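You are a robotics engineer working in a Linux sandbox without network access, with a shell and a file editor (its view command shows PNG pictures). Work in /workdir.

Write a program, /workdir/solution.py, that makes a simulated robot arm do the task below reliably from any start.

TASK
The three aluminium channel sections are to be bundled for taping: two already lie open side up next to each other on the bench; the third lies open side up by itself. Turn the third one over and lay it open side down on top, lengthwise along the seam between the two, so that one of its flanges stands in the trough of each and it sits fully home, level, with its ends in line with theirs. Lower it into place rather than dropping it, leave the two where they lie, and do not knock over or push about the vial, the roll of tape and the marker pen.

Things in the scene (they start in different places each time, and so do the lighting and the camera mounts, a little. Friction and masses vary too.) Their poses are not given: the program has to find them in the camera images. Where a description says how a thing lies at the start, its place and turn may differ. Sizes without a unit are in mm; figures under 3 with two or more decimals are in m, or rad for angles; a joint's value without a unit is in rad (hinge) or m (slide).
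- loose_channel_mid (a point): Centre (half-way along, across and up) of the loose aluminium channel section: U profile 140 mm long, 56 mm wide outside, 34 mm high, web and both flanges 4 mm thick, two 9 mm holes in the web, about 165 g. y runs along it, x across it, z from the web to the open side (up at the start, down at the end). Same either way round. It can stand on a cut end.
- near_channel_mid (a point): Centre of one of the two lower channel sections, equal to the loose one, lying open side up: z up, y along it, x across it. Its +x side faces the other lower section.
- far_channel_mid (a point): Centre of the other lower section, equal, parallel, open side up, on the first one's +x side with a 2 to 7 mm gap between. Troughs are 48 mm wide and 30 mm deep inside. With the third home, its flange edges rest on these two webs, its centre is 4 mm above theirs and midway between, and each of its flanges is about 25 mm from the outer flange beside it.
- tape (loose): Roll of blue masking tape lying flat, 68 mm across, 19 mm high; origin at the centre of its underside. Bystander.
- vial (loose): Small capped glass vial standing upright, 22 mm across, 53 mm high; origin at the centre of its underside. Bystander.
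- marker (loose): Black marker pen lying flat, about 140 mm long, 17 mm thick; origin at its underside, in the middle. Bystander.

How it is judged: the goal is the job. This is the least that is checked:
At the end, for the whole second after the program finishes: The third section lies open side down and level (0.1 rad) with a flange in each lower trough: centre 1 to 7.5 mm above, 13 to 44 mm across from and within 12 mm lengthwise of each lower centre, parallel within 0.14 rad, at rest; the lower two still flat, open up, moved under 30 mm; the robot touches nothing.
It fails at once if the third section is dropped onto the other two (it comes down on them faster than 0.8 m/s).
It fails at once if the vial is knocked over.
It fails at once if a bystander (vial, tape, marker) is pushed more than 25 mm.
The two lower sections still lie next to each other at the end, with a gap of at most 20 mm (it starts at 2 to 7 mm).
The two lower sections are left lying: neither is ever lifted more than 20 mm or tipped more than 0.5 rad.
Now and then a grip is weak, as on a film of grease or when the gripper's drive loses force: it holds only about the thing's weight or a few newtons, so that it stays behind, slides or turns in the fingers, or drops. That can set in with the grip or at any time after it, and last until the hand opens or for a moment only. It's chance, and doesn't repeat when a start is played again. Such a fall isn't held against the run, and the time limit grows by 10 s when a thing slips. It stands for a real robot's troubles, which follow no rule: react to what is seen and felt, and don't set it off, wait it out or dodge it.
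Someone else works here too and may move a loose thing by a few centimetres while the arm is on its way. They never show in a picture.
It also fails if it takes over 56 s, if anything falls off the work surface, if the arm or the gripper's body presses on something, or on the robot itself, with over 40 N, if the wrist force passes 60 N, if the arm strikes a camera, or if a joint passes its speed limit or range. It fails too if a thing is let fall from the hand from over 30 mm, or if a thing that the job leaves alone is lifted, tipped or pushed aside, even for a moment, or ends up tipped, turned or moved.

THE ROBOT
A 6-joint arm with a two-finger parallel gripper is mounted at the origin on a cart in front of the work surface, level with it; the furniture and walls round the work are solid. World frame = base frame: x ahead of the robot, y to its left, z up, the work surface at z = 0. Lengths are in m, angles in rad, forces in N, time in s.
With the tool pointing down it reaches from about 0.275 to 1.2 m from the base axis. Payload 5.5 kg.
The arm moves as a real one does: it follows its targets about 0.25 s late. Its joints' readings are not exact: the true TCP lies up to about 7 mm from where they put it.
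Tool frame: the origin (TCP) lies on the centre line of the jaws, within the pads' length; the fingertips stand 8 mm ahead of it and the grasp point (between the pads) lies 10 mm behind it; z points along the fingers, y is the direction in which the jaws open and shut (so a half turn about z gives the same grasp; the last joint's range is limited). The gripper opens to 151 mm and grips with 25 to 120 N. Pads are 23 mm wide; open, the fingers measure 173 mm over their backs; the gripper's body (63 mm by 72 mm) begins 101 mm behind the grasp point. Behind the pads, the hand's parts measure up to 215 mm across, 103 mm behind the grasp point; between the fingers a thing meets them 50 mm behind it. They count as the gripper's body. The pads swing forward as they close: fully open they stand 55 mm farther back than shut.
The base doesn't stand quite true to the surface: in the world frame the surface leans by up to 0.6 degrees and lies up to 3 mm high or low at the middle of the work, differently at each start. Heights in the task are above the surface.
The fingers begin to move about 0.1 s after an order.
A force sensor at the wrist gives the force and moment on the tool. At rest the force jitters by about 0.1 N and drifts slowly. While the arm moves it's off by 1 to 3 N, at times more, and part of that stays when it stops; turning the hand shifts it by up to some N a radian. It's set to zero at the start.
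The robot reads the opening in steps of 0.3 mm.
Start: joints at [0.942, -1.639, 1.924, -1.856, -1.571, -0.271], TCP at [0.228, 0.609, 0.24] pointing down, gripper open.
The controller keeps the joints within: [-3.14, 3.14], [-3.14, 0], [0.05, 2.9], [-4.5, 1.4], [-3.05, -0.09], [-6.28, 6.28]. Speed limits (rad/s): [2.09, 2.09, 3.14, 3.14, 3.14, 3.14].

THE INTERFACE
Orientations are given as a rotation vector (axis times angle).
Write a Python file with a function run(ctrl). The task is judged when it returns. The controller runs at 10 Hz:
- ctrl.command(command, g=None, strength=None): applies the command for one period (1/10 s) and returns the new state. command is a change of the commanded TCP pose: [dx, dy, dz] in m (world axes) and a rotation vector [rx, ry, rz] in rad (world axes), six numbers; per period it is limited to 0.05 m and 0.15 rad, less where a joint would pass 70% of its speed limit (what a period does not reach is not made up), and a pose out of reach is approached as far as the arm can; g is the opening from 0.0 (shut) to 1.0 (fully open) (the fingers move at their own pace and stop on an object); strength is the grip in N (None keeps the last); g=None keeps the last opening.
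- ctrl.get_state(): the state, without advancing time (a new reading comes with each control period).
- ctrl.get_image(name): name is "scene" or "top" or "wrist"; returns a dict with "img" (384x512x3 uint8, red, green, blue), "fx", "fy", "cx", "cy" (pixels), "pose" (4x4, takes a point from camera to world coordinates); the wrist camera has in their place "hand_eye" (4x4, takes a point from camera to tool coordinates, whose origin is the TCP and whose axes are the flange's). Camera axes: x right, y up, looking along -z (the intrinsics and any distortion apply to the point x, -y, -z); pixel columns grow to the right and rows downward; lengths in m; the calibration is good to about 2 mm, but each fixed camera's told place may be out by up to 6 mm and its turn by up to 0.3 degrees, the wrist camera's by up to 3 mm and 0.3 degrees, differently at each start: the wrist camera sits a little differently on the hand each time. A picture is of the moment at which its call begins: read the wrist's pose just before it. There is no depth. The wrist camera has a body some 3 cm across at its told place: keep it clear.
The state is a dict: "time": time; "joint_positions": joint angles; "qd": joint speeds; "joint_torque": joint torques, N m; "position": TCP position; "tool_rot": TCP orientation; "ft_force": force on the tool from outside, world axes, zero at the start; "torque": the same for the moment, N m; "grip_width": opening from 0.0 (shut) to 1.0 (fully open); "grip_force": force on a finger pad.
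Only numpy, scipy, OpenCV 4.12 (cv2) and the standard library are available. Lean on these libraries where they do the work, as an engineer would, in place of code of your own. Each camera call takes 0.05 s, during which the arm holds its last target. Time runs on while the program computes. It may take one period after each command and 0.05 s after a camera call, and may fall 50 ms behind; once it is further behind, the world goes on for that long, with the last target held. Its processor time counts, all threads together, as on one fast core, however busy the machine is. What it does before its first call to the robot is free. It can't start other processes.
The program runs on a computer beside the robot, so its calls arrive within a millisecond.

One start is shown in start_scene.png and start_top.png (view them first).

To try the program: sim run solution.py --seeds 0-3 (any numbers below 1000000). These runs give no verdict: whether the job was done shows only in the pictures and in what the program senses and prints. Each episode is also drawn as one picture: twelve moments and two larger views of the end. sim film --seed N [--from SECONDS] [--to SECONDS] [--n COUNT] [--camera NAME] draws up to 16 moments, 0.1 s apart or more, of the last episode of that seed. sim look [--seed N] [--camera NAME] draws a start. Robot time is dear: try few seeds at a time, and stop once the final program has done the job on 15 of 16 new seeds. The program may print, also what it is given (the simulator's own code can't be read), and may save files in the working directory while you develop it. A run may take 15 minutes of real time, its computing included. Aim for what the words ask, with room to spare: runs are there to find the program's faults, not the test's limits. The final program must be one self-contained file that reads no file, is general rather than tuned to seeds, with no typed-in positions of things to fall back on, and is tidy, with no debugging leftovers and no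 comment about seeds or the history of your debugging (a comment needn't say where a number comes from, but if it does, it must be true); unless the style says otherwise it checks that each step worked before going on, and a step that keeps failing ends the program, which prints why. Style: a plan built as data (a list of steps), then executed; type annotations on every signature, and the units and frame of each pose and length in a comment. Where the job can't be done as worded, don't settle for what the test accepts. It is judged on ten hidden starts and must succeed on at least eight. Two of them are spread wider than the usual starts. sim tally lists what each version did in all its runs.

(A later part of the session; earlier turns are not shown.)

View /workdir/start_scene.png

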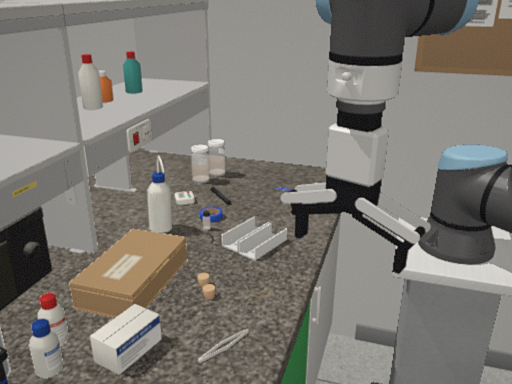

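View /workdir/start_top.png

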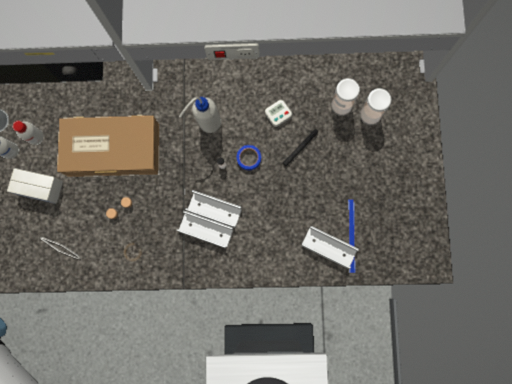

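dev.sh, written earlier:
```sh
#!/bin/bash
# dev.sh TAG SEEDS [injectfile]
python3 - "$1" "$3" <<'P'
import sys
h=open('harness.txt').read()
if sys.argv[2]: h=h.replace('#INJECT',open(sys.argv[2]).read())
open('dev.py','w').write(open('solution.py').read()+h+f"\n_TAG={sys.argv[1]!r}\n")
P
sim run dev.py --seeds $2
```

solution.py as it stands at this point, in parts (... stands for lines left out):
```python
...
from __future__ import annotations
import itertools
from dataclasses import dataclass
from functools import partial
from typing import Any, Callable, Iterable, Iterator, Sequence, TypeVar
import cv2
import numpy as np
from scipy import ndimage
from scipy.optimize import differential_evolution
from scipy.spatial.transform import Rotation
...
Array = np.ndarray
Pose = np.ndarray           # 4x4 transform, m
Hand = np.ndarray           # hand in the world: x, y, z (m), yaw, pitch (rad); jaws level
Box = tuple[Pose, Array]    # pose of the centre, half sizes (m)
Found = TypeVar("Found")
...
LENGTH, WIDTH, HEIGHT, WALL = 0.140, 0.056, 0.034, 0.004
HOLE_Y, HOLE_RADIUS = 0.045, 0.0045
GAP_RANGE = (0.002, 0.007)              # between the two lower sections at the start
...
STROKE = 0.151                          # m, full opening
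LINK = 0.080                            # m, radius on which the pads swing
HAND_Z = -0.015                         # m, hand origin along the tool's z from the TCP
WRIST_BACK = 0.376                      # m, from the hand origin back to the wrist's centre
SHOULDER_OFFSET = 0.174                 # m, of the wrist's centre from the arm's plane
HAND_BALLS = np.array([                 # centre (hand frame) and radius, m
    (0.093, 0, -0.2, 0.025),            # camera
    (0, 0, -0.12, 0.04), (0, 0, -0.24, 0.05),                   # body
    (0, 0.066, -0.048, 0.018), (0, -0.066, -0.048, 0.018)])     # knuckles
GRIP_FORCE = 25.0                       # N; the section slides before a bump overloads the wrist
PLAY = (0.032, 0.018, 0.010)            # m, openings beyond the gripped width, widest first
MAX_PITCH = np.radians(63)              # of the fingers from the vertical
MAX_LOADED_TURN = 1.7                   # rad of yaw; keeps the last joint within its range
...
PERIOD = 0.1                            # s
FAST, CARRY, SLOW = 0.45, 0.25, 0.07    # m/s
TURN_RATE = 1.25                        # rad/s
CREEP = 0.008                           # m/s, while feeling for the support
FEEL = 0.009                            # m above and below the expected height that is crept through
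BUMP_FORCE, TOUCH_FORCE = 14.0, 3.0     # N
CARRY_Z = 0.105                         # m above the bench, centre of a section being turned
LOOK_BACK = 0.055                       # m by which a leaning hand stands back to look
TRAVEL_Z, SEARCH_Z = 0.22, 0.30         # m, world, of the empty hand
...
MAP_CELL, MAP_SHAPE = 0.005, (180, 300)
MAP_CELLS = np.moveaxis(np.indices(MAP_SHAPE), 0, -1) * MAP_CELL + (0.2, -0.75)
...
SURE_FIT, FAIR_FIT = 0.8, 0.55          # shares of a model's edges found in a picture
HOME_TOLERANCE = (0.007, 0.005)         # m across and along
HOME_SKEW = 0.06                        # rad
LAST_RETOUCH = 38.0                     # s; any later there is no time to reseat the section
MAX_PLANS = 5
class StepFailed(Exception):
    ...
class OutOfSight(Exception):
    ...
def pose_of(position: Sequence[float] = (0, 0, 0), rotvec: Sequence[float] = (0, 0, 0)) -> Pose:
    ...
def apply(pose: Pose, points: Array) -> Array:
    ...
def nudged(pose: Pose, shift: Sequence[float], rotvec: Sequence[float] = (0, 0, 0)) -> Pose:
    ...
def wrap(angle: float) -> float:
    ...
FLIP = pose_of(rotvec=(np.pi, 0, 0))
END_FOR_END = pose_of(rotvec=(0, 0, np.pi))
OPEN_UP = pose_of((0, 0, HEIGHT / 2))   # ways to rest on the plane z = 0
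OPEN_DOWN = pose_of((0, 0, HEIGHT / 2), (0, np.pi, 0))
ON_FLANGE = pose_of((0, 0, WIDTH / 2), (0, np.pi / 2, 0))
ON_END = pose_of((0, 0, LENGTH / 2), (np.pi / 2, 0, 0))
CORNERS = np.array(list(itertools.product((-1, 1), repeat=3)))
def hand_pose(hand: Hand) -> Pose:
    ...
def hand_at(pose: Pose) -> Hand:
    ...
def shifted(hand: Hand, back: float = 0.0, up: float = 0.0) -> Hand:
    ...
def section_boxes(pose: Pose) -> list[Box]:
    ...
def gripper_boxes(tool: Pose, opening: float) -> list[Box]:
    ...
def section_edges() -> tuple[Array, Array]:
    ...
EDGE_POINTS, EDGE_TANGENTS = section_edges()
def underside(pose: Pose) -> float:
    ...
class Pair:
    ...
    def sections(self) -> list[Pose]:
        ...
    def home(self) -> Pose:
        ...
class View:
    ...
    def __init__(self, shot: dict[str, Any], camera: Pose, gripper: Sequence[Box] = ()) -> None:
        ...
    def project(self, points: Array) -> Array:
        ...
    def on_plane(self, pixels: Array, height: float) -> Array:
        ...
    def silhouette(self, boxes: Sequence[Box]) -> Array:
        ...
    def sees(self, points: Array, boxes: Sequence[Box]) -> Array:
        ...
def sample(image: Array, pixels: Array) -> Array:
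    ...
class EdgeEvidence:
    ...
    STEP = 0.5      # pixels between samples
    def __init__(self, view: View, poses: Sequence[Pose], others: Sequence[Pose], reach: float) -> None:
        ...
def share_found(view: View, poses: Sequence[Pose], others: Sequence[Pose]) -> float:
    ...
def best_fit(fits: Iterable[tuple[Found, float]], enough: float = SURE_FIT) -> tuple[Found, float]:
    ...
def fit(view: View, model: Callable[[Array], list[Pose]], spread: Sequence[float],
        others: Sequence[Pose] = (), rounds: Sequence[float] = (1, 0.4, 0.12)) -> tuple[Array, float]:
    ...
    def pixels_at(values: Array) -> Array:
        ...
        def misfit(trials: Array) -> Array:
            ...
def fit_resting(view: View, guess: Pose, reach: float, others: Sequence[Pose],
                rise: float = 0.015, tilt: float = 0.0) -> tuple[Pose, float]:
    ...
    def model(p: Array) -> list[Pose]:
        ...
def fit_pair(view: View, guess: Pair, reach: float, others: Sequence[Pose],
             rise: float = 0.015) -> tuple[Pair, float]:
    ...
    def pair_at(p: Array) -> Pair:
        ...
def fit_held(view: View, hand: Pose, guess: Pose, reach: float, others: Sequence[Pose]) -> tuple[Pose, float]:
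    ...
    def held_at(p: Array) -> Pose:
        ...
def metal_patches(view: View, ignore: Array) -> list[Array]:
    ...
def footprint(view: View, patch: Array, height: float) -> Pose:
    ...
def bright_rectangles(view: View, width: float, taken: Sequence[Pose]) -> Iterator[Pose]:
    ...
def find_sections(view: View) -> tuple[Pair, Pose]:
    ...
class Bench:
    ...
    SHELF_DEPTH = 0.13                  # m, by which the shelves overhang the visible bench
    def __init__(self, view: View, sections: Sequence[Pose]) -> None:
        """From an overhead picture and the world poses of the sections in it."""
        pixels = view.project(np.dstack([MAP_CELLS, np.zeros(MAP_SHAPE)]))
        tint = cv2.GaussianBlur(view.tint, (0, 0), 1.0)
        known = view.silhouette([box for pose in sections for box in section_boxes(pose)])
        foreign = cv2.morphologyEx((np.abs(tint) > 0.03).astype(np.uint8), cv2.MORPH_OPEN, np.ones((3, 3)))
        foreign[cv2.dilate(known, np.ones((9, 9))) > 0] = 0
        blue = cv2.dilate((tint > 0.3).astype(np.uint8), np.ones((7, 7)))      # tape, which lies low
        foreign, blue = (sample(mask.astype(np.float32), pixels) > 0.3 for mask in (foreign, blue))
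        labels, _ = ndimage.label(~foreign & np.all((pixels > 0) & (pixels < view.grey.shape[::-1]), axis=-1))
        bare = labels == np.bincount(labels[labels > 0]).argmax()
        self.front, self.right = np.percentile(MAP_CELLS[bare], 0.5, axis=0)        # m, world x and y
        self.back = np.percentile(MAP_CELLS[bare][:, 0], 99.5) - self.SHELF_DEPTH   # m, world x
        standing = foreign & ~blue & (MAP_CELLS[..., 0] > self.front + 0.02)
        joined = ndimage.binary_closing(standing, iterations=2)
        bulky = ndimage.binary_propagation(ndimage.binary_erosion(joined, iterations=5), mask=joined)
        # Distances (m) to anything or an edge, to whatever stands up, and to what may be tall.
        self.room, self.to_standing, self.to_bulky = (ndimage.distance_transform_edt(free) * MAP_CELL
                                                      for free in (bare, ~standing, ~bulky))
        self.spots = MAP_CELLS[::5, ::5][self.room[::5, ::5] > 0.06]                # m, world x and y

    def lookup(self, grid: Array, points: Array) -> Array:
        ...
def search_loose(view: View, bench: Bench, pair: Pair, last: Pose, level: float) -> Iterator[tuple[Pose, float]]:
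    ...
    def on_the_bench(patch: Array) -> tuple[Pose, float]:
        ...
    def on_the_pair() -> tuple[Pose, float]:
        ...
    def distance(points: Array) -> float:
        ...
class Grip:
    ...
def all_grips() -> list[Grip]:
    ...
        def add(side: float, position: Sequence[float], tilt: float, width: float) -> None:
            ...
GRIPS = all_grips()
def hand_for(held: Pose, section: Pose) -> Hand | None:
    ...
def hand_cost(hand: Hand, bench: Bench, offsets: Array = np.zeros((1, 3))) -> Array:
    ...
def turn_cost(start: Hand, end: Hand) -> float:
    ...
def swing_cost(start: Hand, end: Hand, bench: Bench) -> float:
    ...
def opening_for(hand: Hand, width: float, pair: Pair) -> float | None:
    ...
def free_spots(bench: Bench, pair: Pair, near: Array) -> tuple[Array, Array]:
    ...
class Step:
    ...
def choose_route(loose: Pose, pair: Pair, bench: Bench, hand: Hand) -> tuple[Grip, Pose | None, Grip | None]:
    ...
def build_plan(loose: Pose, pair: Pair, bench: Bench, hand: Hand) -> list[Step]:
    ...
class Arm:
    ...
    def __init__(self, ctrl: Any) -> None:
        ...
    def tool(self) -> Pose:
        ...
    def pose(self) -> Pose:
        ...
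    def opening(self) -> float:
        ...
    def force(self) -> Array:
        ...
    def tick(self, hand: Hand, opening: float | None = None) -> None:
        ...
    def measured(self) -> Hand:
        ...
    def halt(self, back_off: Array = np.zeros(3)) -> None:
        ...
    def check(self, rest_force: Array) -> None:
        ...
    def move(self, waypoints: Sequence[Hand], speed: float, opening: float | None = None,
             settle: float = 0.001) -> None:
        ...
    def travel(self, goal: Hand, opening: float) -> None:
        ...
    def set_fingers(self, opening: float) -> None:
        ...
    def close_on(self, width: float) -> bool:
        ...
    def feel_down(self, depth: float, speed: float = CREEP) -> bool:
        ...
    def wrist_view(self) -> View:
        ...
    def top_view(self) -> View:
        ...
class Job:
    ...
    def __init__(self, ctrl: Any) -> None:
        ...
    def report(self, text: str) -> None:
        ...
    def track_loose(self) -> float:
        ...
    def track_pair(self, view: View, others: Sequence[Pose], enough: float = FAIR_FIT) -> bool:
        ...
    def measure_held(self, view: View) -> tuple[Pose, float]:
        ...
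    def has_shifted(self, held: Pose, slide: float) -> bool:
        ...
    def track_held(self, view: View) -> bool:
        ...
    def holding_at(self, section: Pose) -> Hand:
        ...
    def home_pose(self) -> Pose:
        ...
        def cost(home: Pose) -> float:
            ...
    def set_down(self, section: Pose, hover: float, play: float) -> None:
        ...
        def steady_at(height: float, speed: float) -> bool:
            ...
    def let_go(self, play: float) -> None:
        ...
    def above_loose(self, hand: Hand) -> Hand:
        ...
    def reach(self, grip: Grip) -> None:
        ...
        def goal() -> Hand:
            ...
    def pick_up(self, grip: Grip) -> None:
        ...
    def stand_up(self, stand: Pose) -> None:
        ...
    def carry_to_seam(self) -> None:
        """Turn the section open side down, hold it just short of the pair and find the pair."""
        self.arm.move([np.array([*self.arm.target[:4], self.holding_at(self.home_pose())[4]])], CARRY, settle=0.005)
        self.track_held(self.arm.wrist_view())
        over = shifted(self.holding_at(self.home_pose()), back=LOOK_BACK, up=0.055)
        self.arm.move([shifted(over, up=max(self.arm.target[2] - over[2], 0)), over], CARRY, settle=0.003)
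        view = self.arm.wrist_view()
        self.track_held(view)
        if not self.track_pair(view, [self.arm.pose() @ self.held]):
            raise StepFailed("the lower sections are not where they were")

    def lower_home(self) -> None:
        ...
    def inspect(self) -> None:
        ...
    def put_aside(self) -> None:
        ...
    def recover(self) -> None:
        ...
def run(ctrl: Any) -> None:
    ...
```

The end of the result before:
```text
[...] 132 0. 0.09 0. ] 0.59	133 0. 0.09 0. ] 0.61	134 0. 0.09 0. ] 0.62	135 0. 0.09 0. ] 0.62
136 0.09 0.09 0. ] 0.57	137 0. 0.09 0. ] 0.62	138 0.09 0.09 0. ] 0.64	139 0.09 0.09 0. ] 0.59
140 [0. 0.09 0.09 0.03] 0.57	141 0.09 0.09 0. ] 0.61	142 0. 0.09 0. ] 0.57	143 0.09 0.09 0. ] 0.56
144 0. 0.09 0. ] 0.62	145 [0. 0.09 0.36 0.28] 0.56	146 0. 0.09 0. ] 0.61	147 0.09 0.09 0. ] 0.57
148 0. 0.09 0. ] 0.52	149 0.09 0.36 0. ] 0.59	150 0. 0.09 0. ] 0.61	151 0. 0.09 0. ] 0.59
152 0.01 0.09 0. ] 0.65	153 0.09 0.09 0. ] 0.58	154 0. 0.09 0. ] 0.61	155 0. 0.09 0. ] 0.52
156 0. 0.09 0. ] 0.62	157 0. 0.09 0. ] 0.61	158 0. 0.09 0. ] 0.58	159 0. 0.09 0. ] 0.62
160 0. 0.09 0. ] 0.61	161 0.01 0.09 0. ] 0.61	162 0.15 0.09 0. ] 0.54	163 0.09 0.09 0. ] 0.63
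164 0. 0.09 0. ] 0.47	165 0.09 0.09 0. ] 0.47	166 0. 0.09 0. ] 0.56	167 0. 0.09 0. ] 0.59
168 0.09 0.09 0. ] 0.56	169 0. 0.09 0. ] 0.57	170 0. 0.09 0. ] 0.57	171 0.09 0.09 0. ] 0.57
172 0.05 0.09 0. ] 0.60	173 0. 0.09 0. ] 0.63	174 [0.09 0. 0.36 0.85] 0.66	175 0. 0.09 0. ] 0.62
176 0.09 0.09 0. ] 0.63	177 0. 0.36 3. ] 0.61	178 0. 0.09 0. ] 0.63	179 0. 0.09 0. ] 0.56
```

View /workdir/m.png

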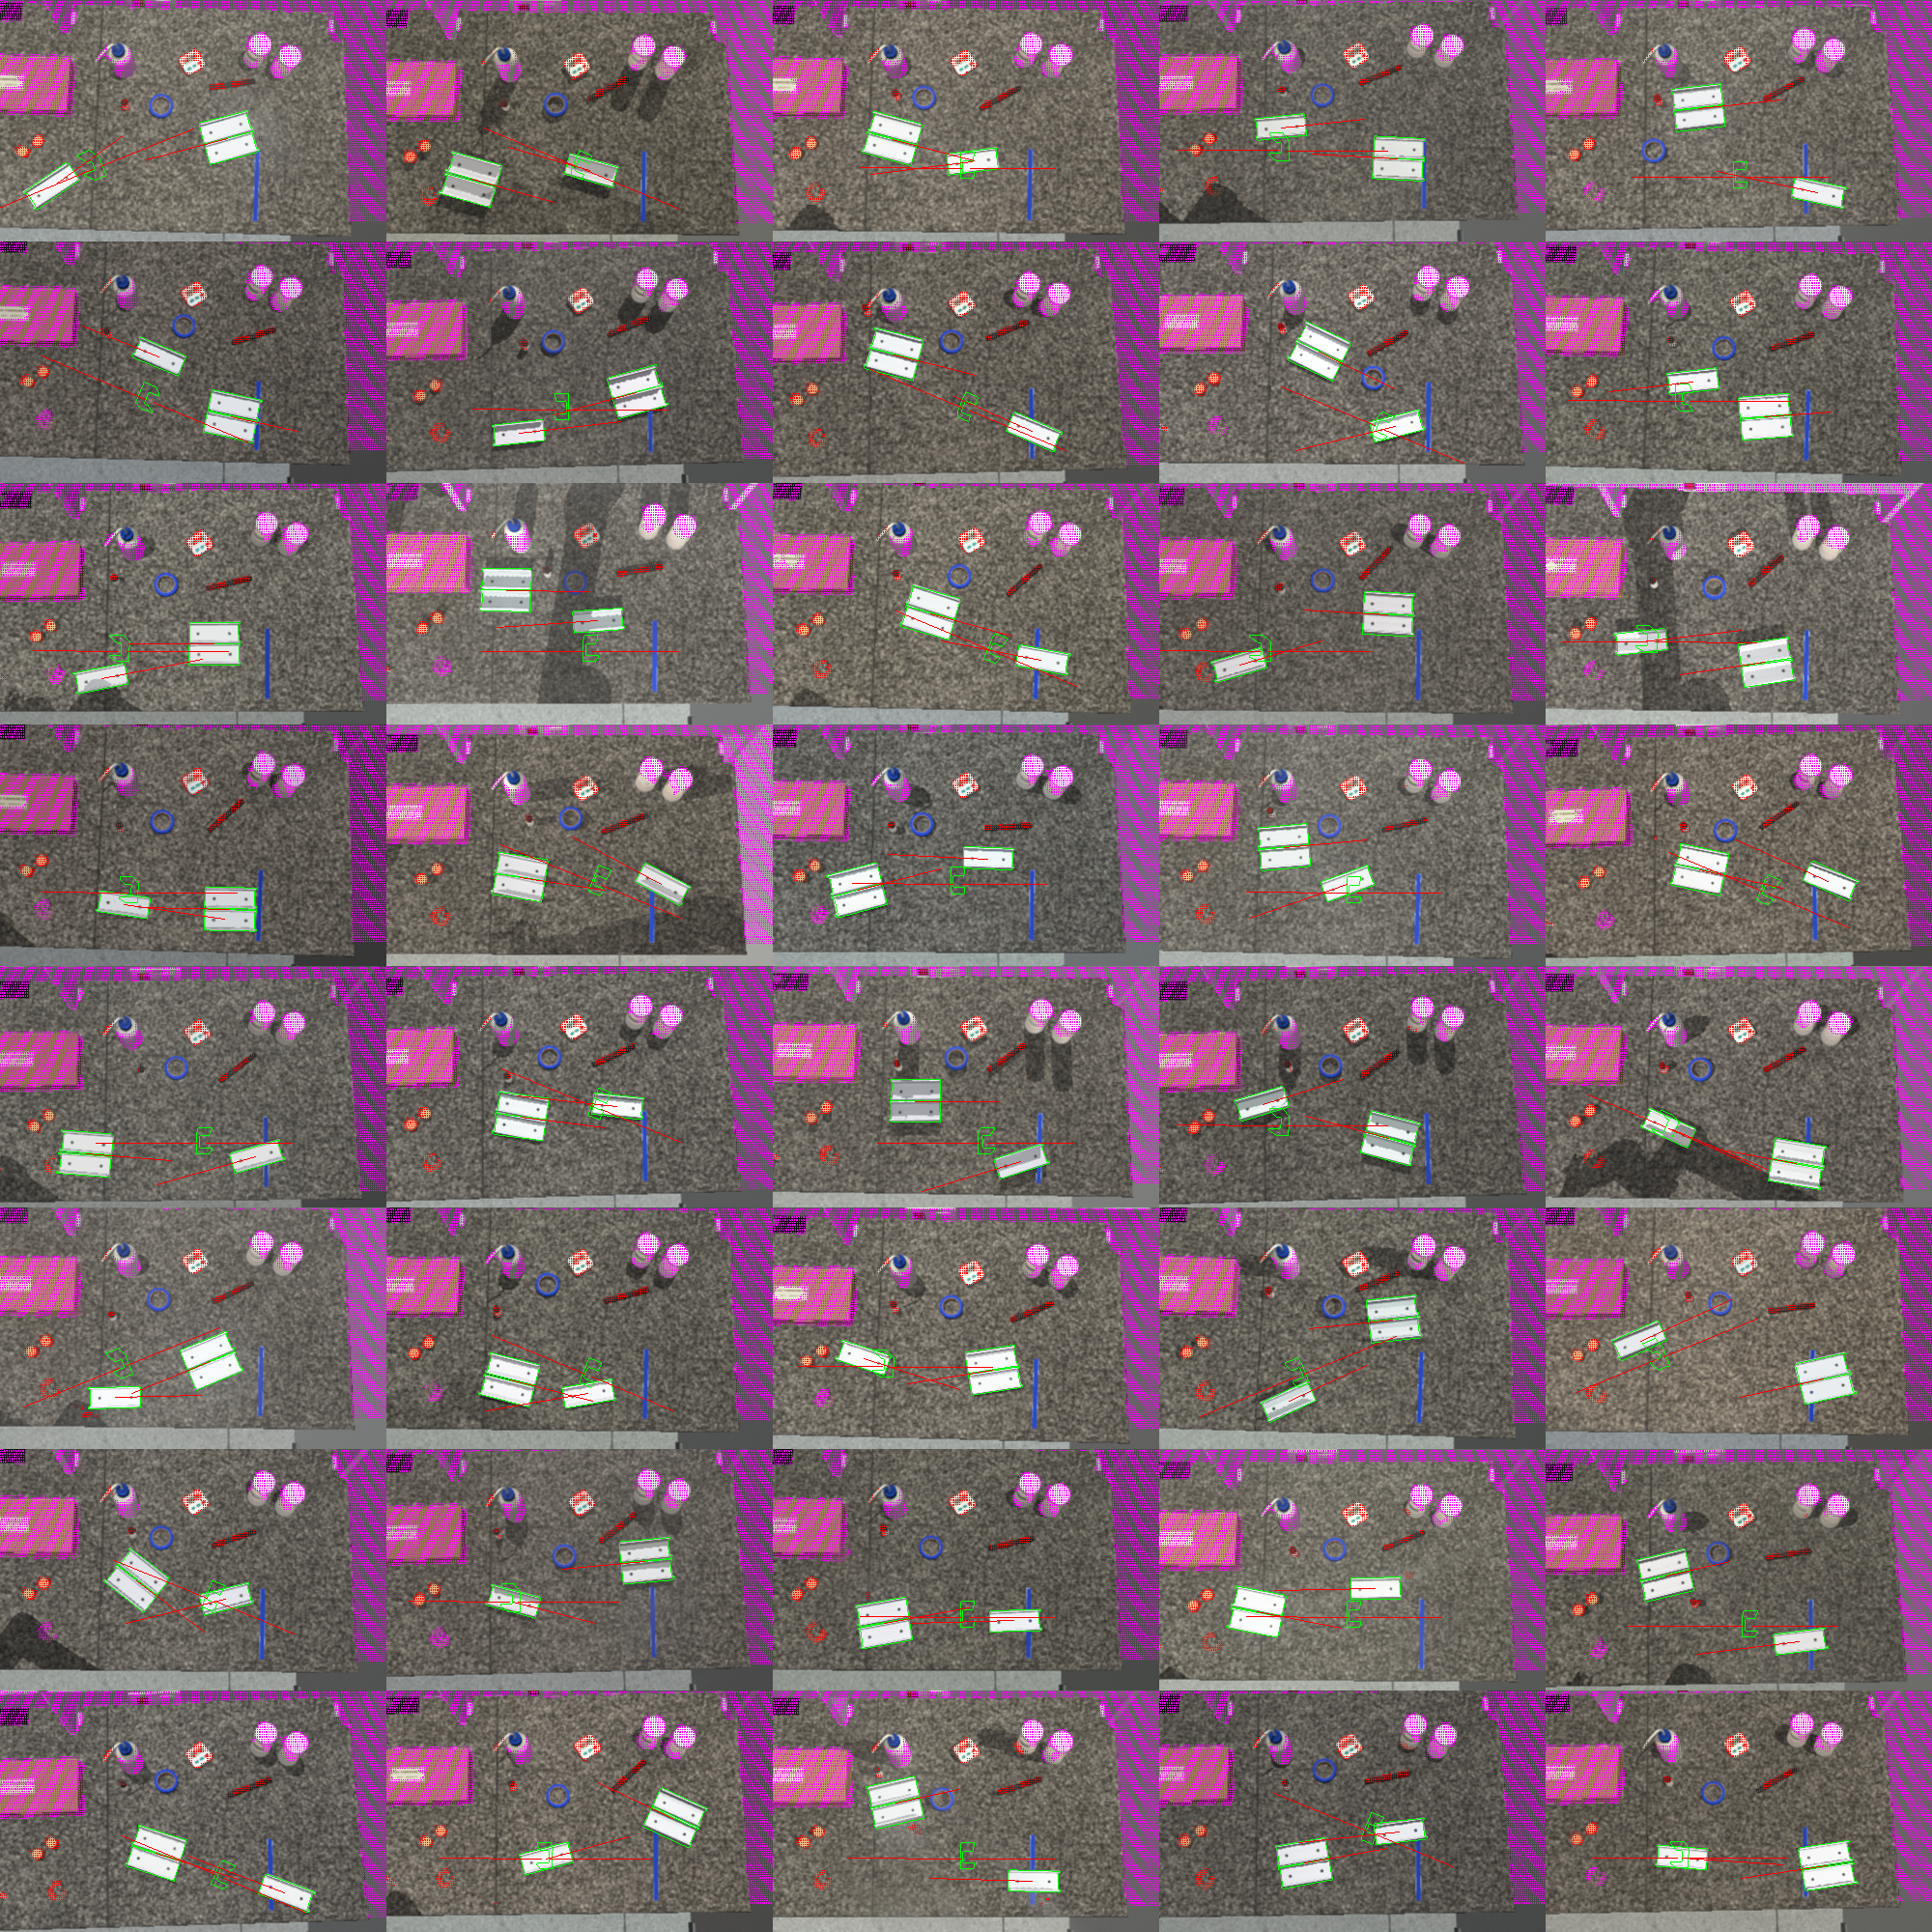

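```bash
cd /workdir; sed -i 's/back=LOOK_BACK, up=0.055/back=LOOK_BACK, up=0.066/; s/binary_erosion(joined, iterations=5)/binary_erosion(joined, iterations=4)/' solution.py; ./dev.sh c 1,3,4,151,177
```

```text
seed 1: ran (30.38 s, 0.28 s of it while the program computed)
  peaks (forces smoothed over 0.04 s; joint_speed as a share of its limit): {'wrist_N': 33.2, 'joint_speed': 0.53}
  printed:
      0.0 s  reach for the section
      5.3 s  grip and lift it
      7.2 s  stand it on its end
     12.9 s  touched down -2.4 mm from the expected height
     14.1 s  reach for it from the web's side
     18.7 s  grip and lift it again
     20.4 s  bring it over the seam, open side down
     23.7 s  lower it home
     27.2 s  touched down +0.9 mm from the expected height
     28.0 s  inspect the bundle
     28.9 s  off home by +0.3 mm across, -1.6 mm along and 0.000 rad; the gap is 2.0 mm
     28.9 s  done
    log 3715
seed 3: ran (30.83 s, 0.83 s of it while the program computed)
  peaks (forces smoothed over 0.04 s; joint_speed as a share of its limit): {'wrist_N': 19.71, 'joint_speed': 0.5}; upsets: ['loose_channel was moved 25 mm at 2.1 s']
  printed:
      0.0 s  reach for the section
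      5.4 s  grip and lift it
      7.3 s  stand it on its end
     13.0 s  touched down -0.4 mm from the expected height
     14.2 s  reach for it from the web's side
     18.9 s  grip and lift it again
     20.6 s  bring it over the seam, open side down
     24.3 s  lower it home
     27.7 s  touched down +2.8 mm from the expected height
     28.5 s  inspect the bundle
     29.4 s  off home by -0.9 mm across, -1.8 mm along and 0.011 rad; the gap is 2.1 mm
     29.4 s  done
    log 0676
seed 4: ran (33.04 s, 0.34 s of it while the program computed)
  peaks (forces smoothed over 0.04 s; joint_speed as a share of its limit): {'wrist_N': 14.09, 'joint_speed': 0.57}
  printed:
      0.0 s  reach for the section
      6.7 s  grip and lift it
      8.6 s  stand it on its end
     13.3 s  touched down +1.2 mm from the expected height
     14.5 s  reach for it from the web's side
     19.1 s  grip and lift it again
     22.3 s  bring it over the seam, open side down
     26.2 s  lower it home
     29.9 s  touched down +0.4 mm from the expected height
     30.7 s  inspect the bundle
     31.6 s  off home by -0.1 mm across, +2.1 mm along and 0.008 rad; the gap is 3.9 mm
     31.6 s  done
    log 2673
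seed 151: ran (30.19 s, 0.39 s of it while the program computed)
  peaks (forces smoothed over 0.04 s; joint_speed as a share of its limit): {'wrist_N': 24.04, 'joint_speed': 0.53}
  printed:
      0.0 s  reach for the section
      5.1 s  grip and lift it
      7.0 s  stand it on its end
     12.6 s  touched down -2.7 mm from the expected height
     13.8 s  reach for it from the web's side
     18.4 s  grip and lift it again
     20.1 s  bring it over the seam, open side down
     23.6 s  lower it home
     27.0 s  touched down +2.4 mm from the expected height
     27.8 s  inspect the bundle
     28.7 s  off home by +1.0 mm across, -2.9 mm along and 0.018 rad; the gap is 4.2 mm
     28.7 s  done
    log 2370
seed 177: ran (31.62 s, 0.42 s of it while the program computed)
  peaks (forces smoothed over 0.04 s; joint_speed as a share of its limit): {'wrist_N': 25.78, 'joint_speed': 0.53}
  printed:
      0.0 s  reach for the section
      5.4 s  grip and lift it
      7.3 s  stand it on its end
     13.3 s  touched down -2.6 mm from the expected height
     14.5 s  reach for it from the web's side
     19.4 s  grip and lift it again
     21.1 s  bring it over the seam, open side down
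     24.6 s  lower it home
     28.5 s  touched down +0.0 mm from the expected height
     29.3 s  inspect the bundle
     30.2 s  off home by -0.7 mm across, -1.9 mm along and 0.008 rad; the gap is 3.8 mm
     30.2 s  done
    log 0567
seed 1 drawn, picture: /workdir/pics/film_12_1.png
seed 3 drawn, picture: /workdir/pics/film_12_3.png
seed 4 drawn, picture: /workdir/pics/film_12_4.png
seed 151 drawn, picture: /workdir/pics/film_12_151.png
seed 177 drawn, picture: /workdir/pics/film_12_177.png
5 run
```

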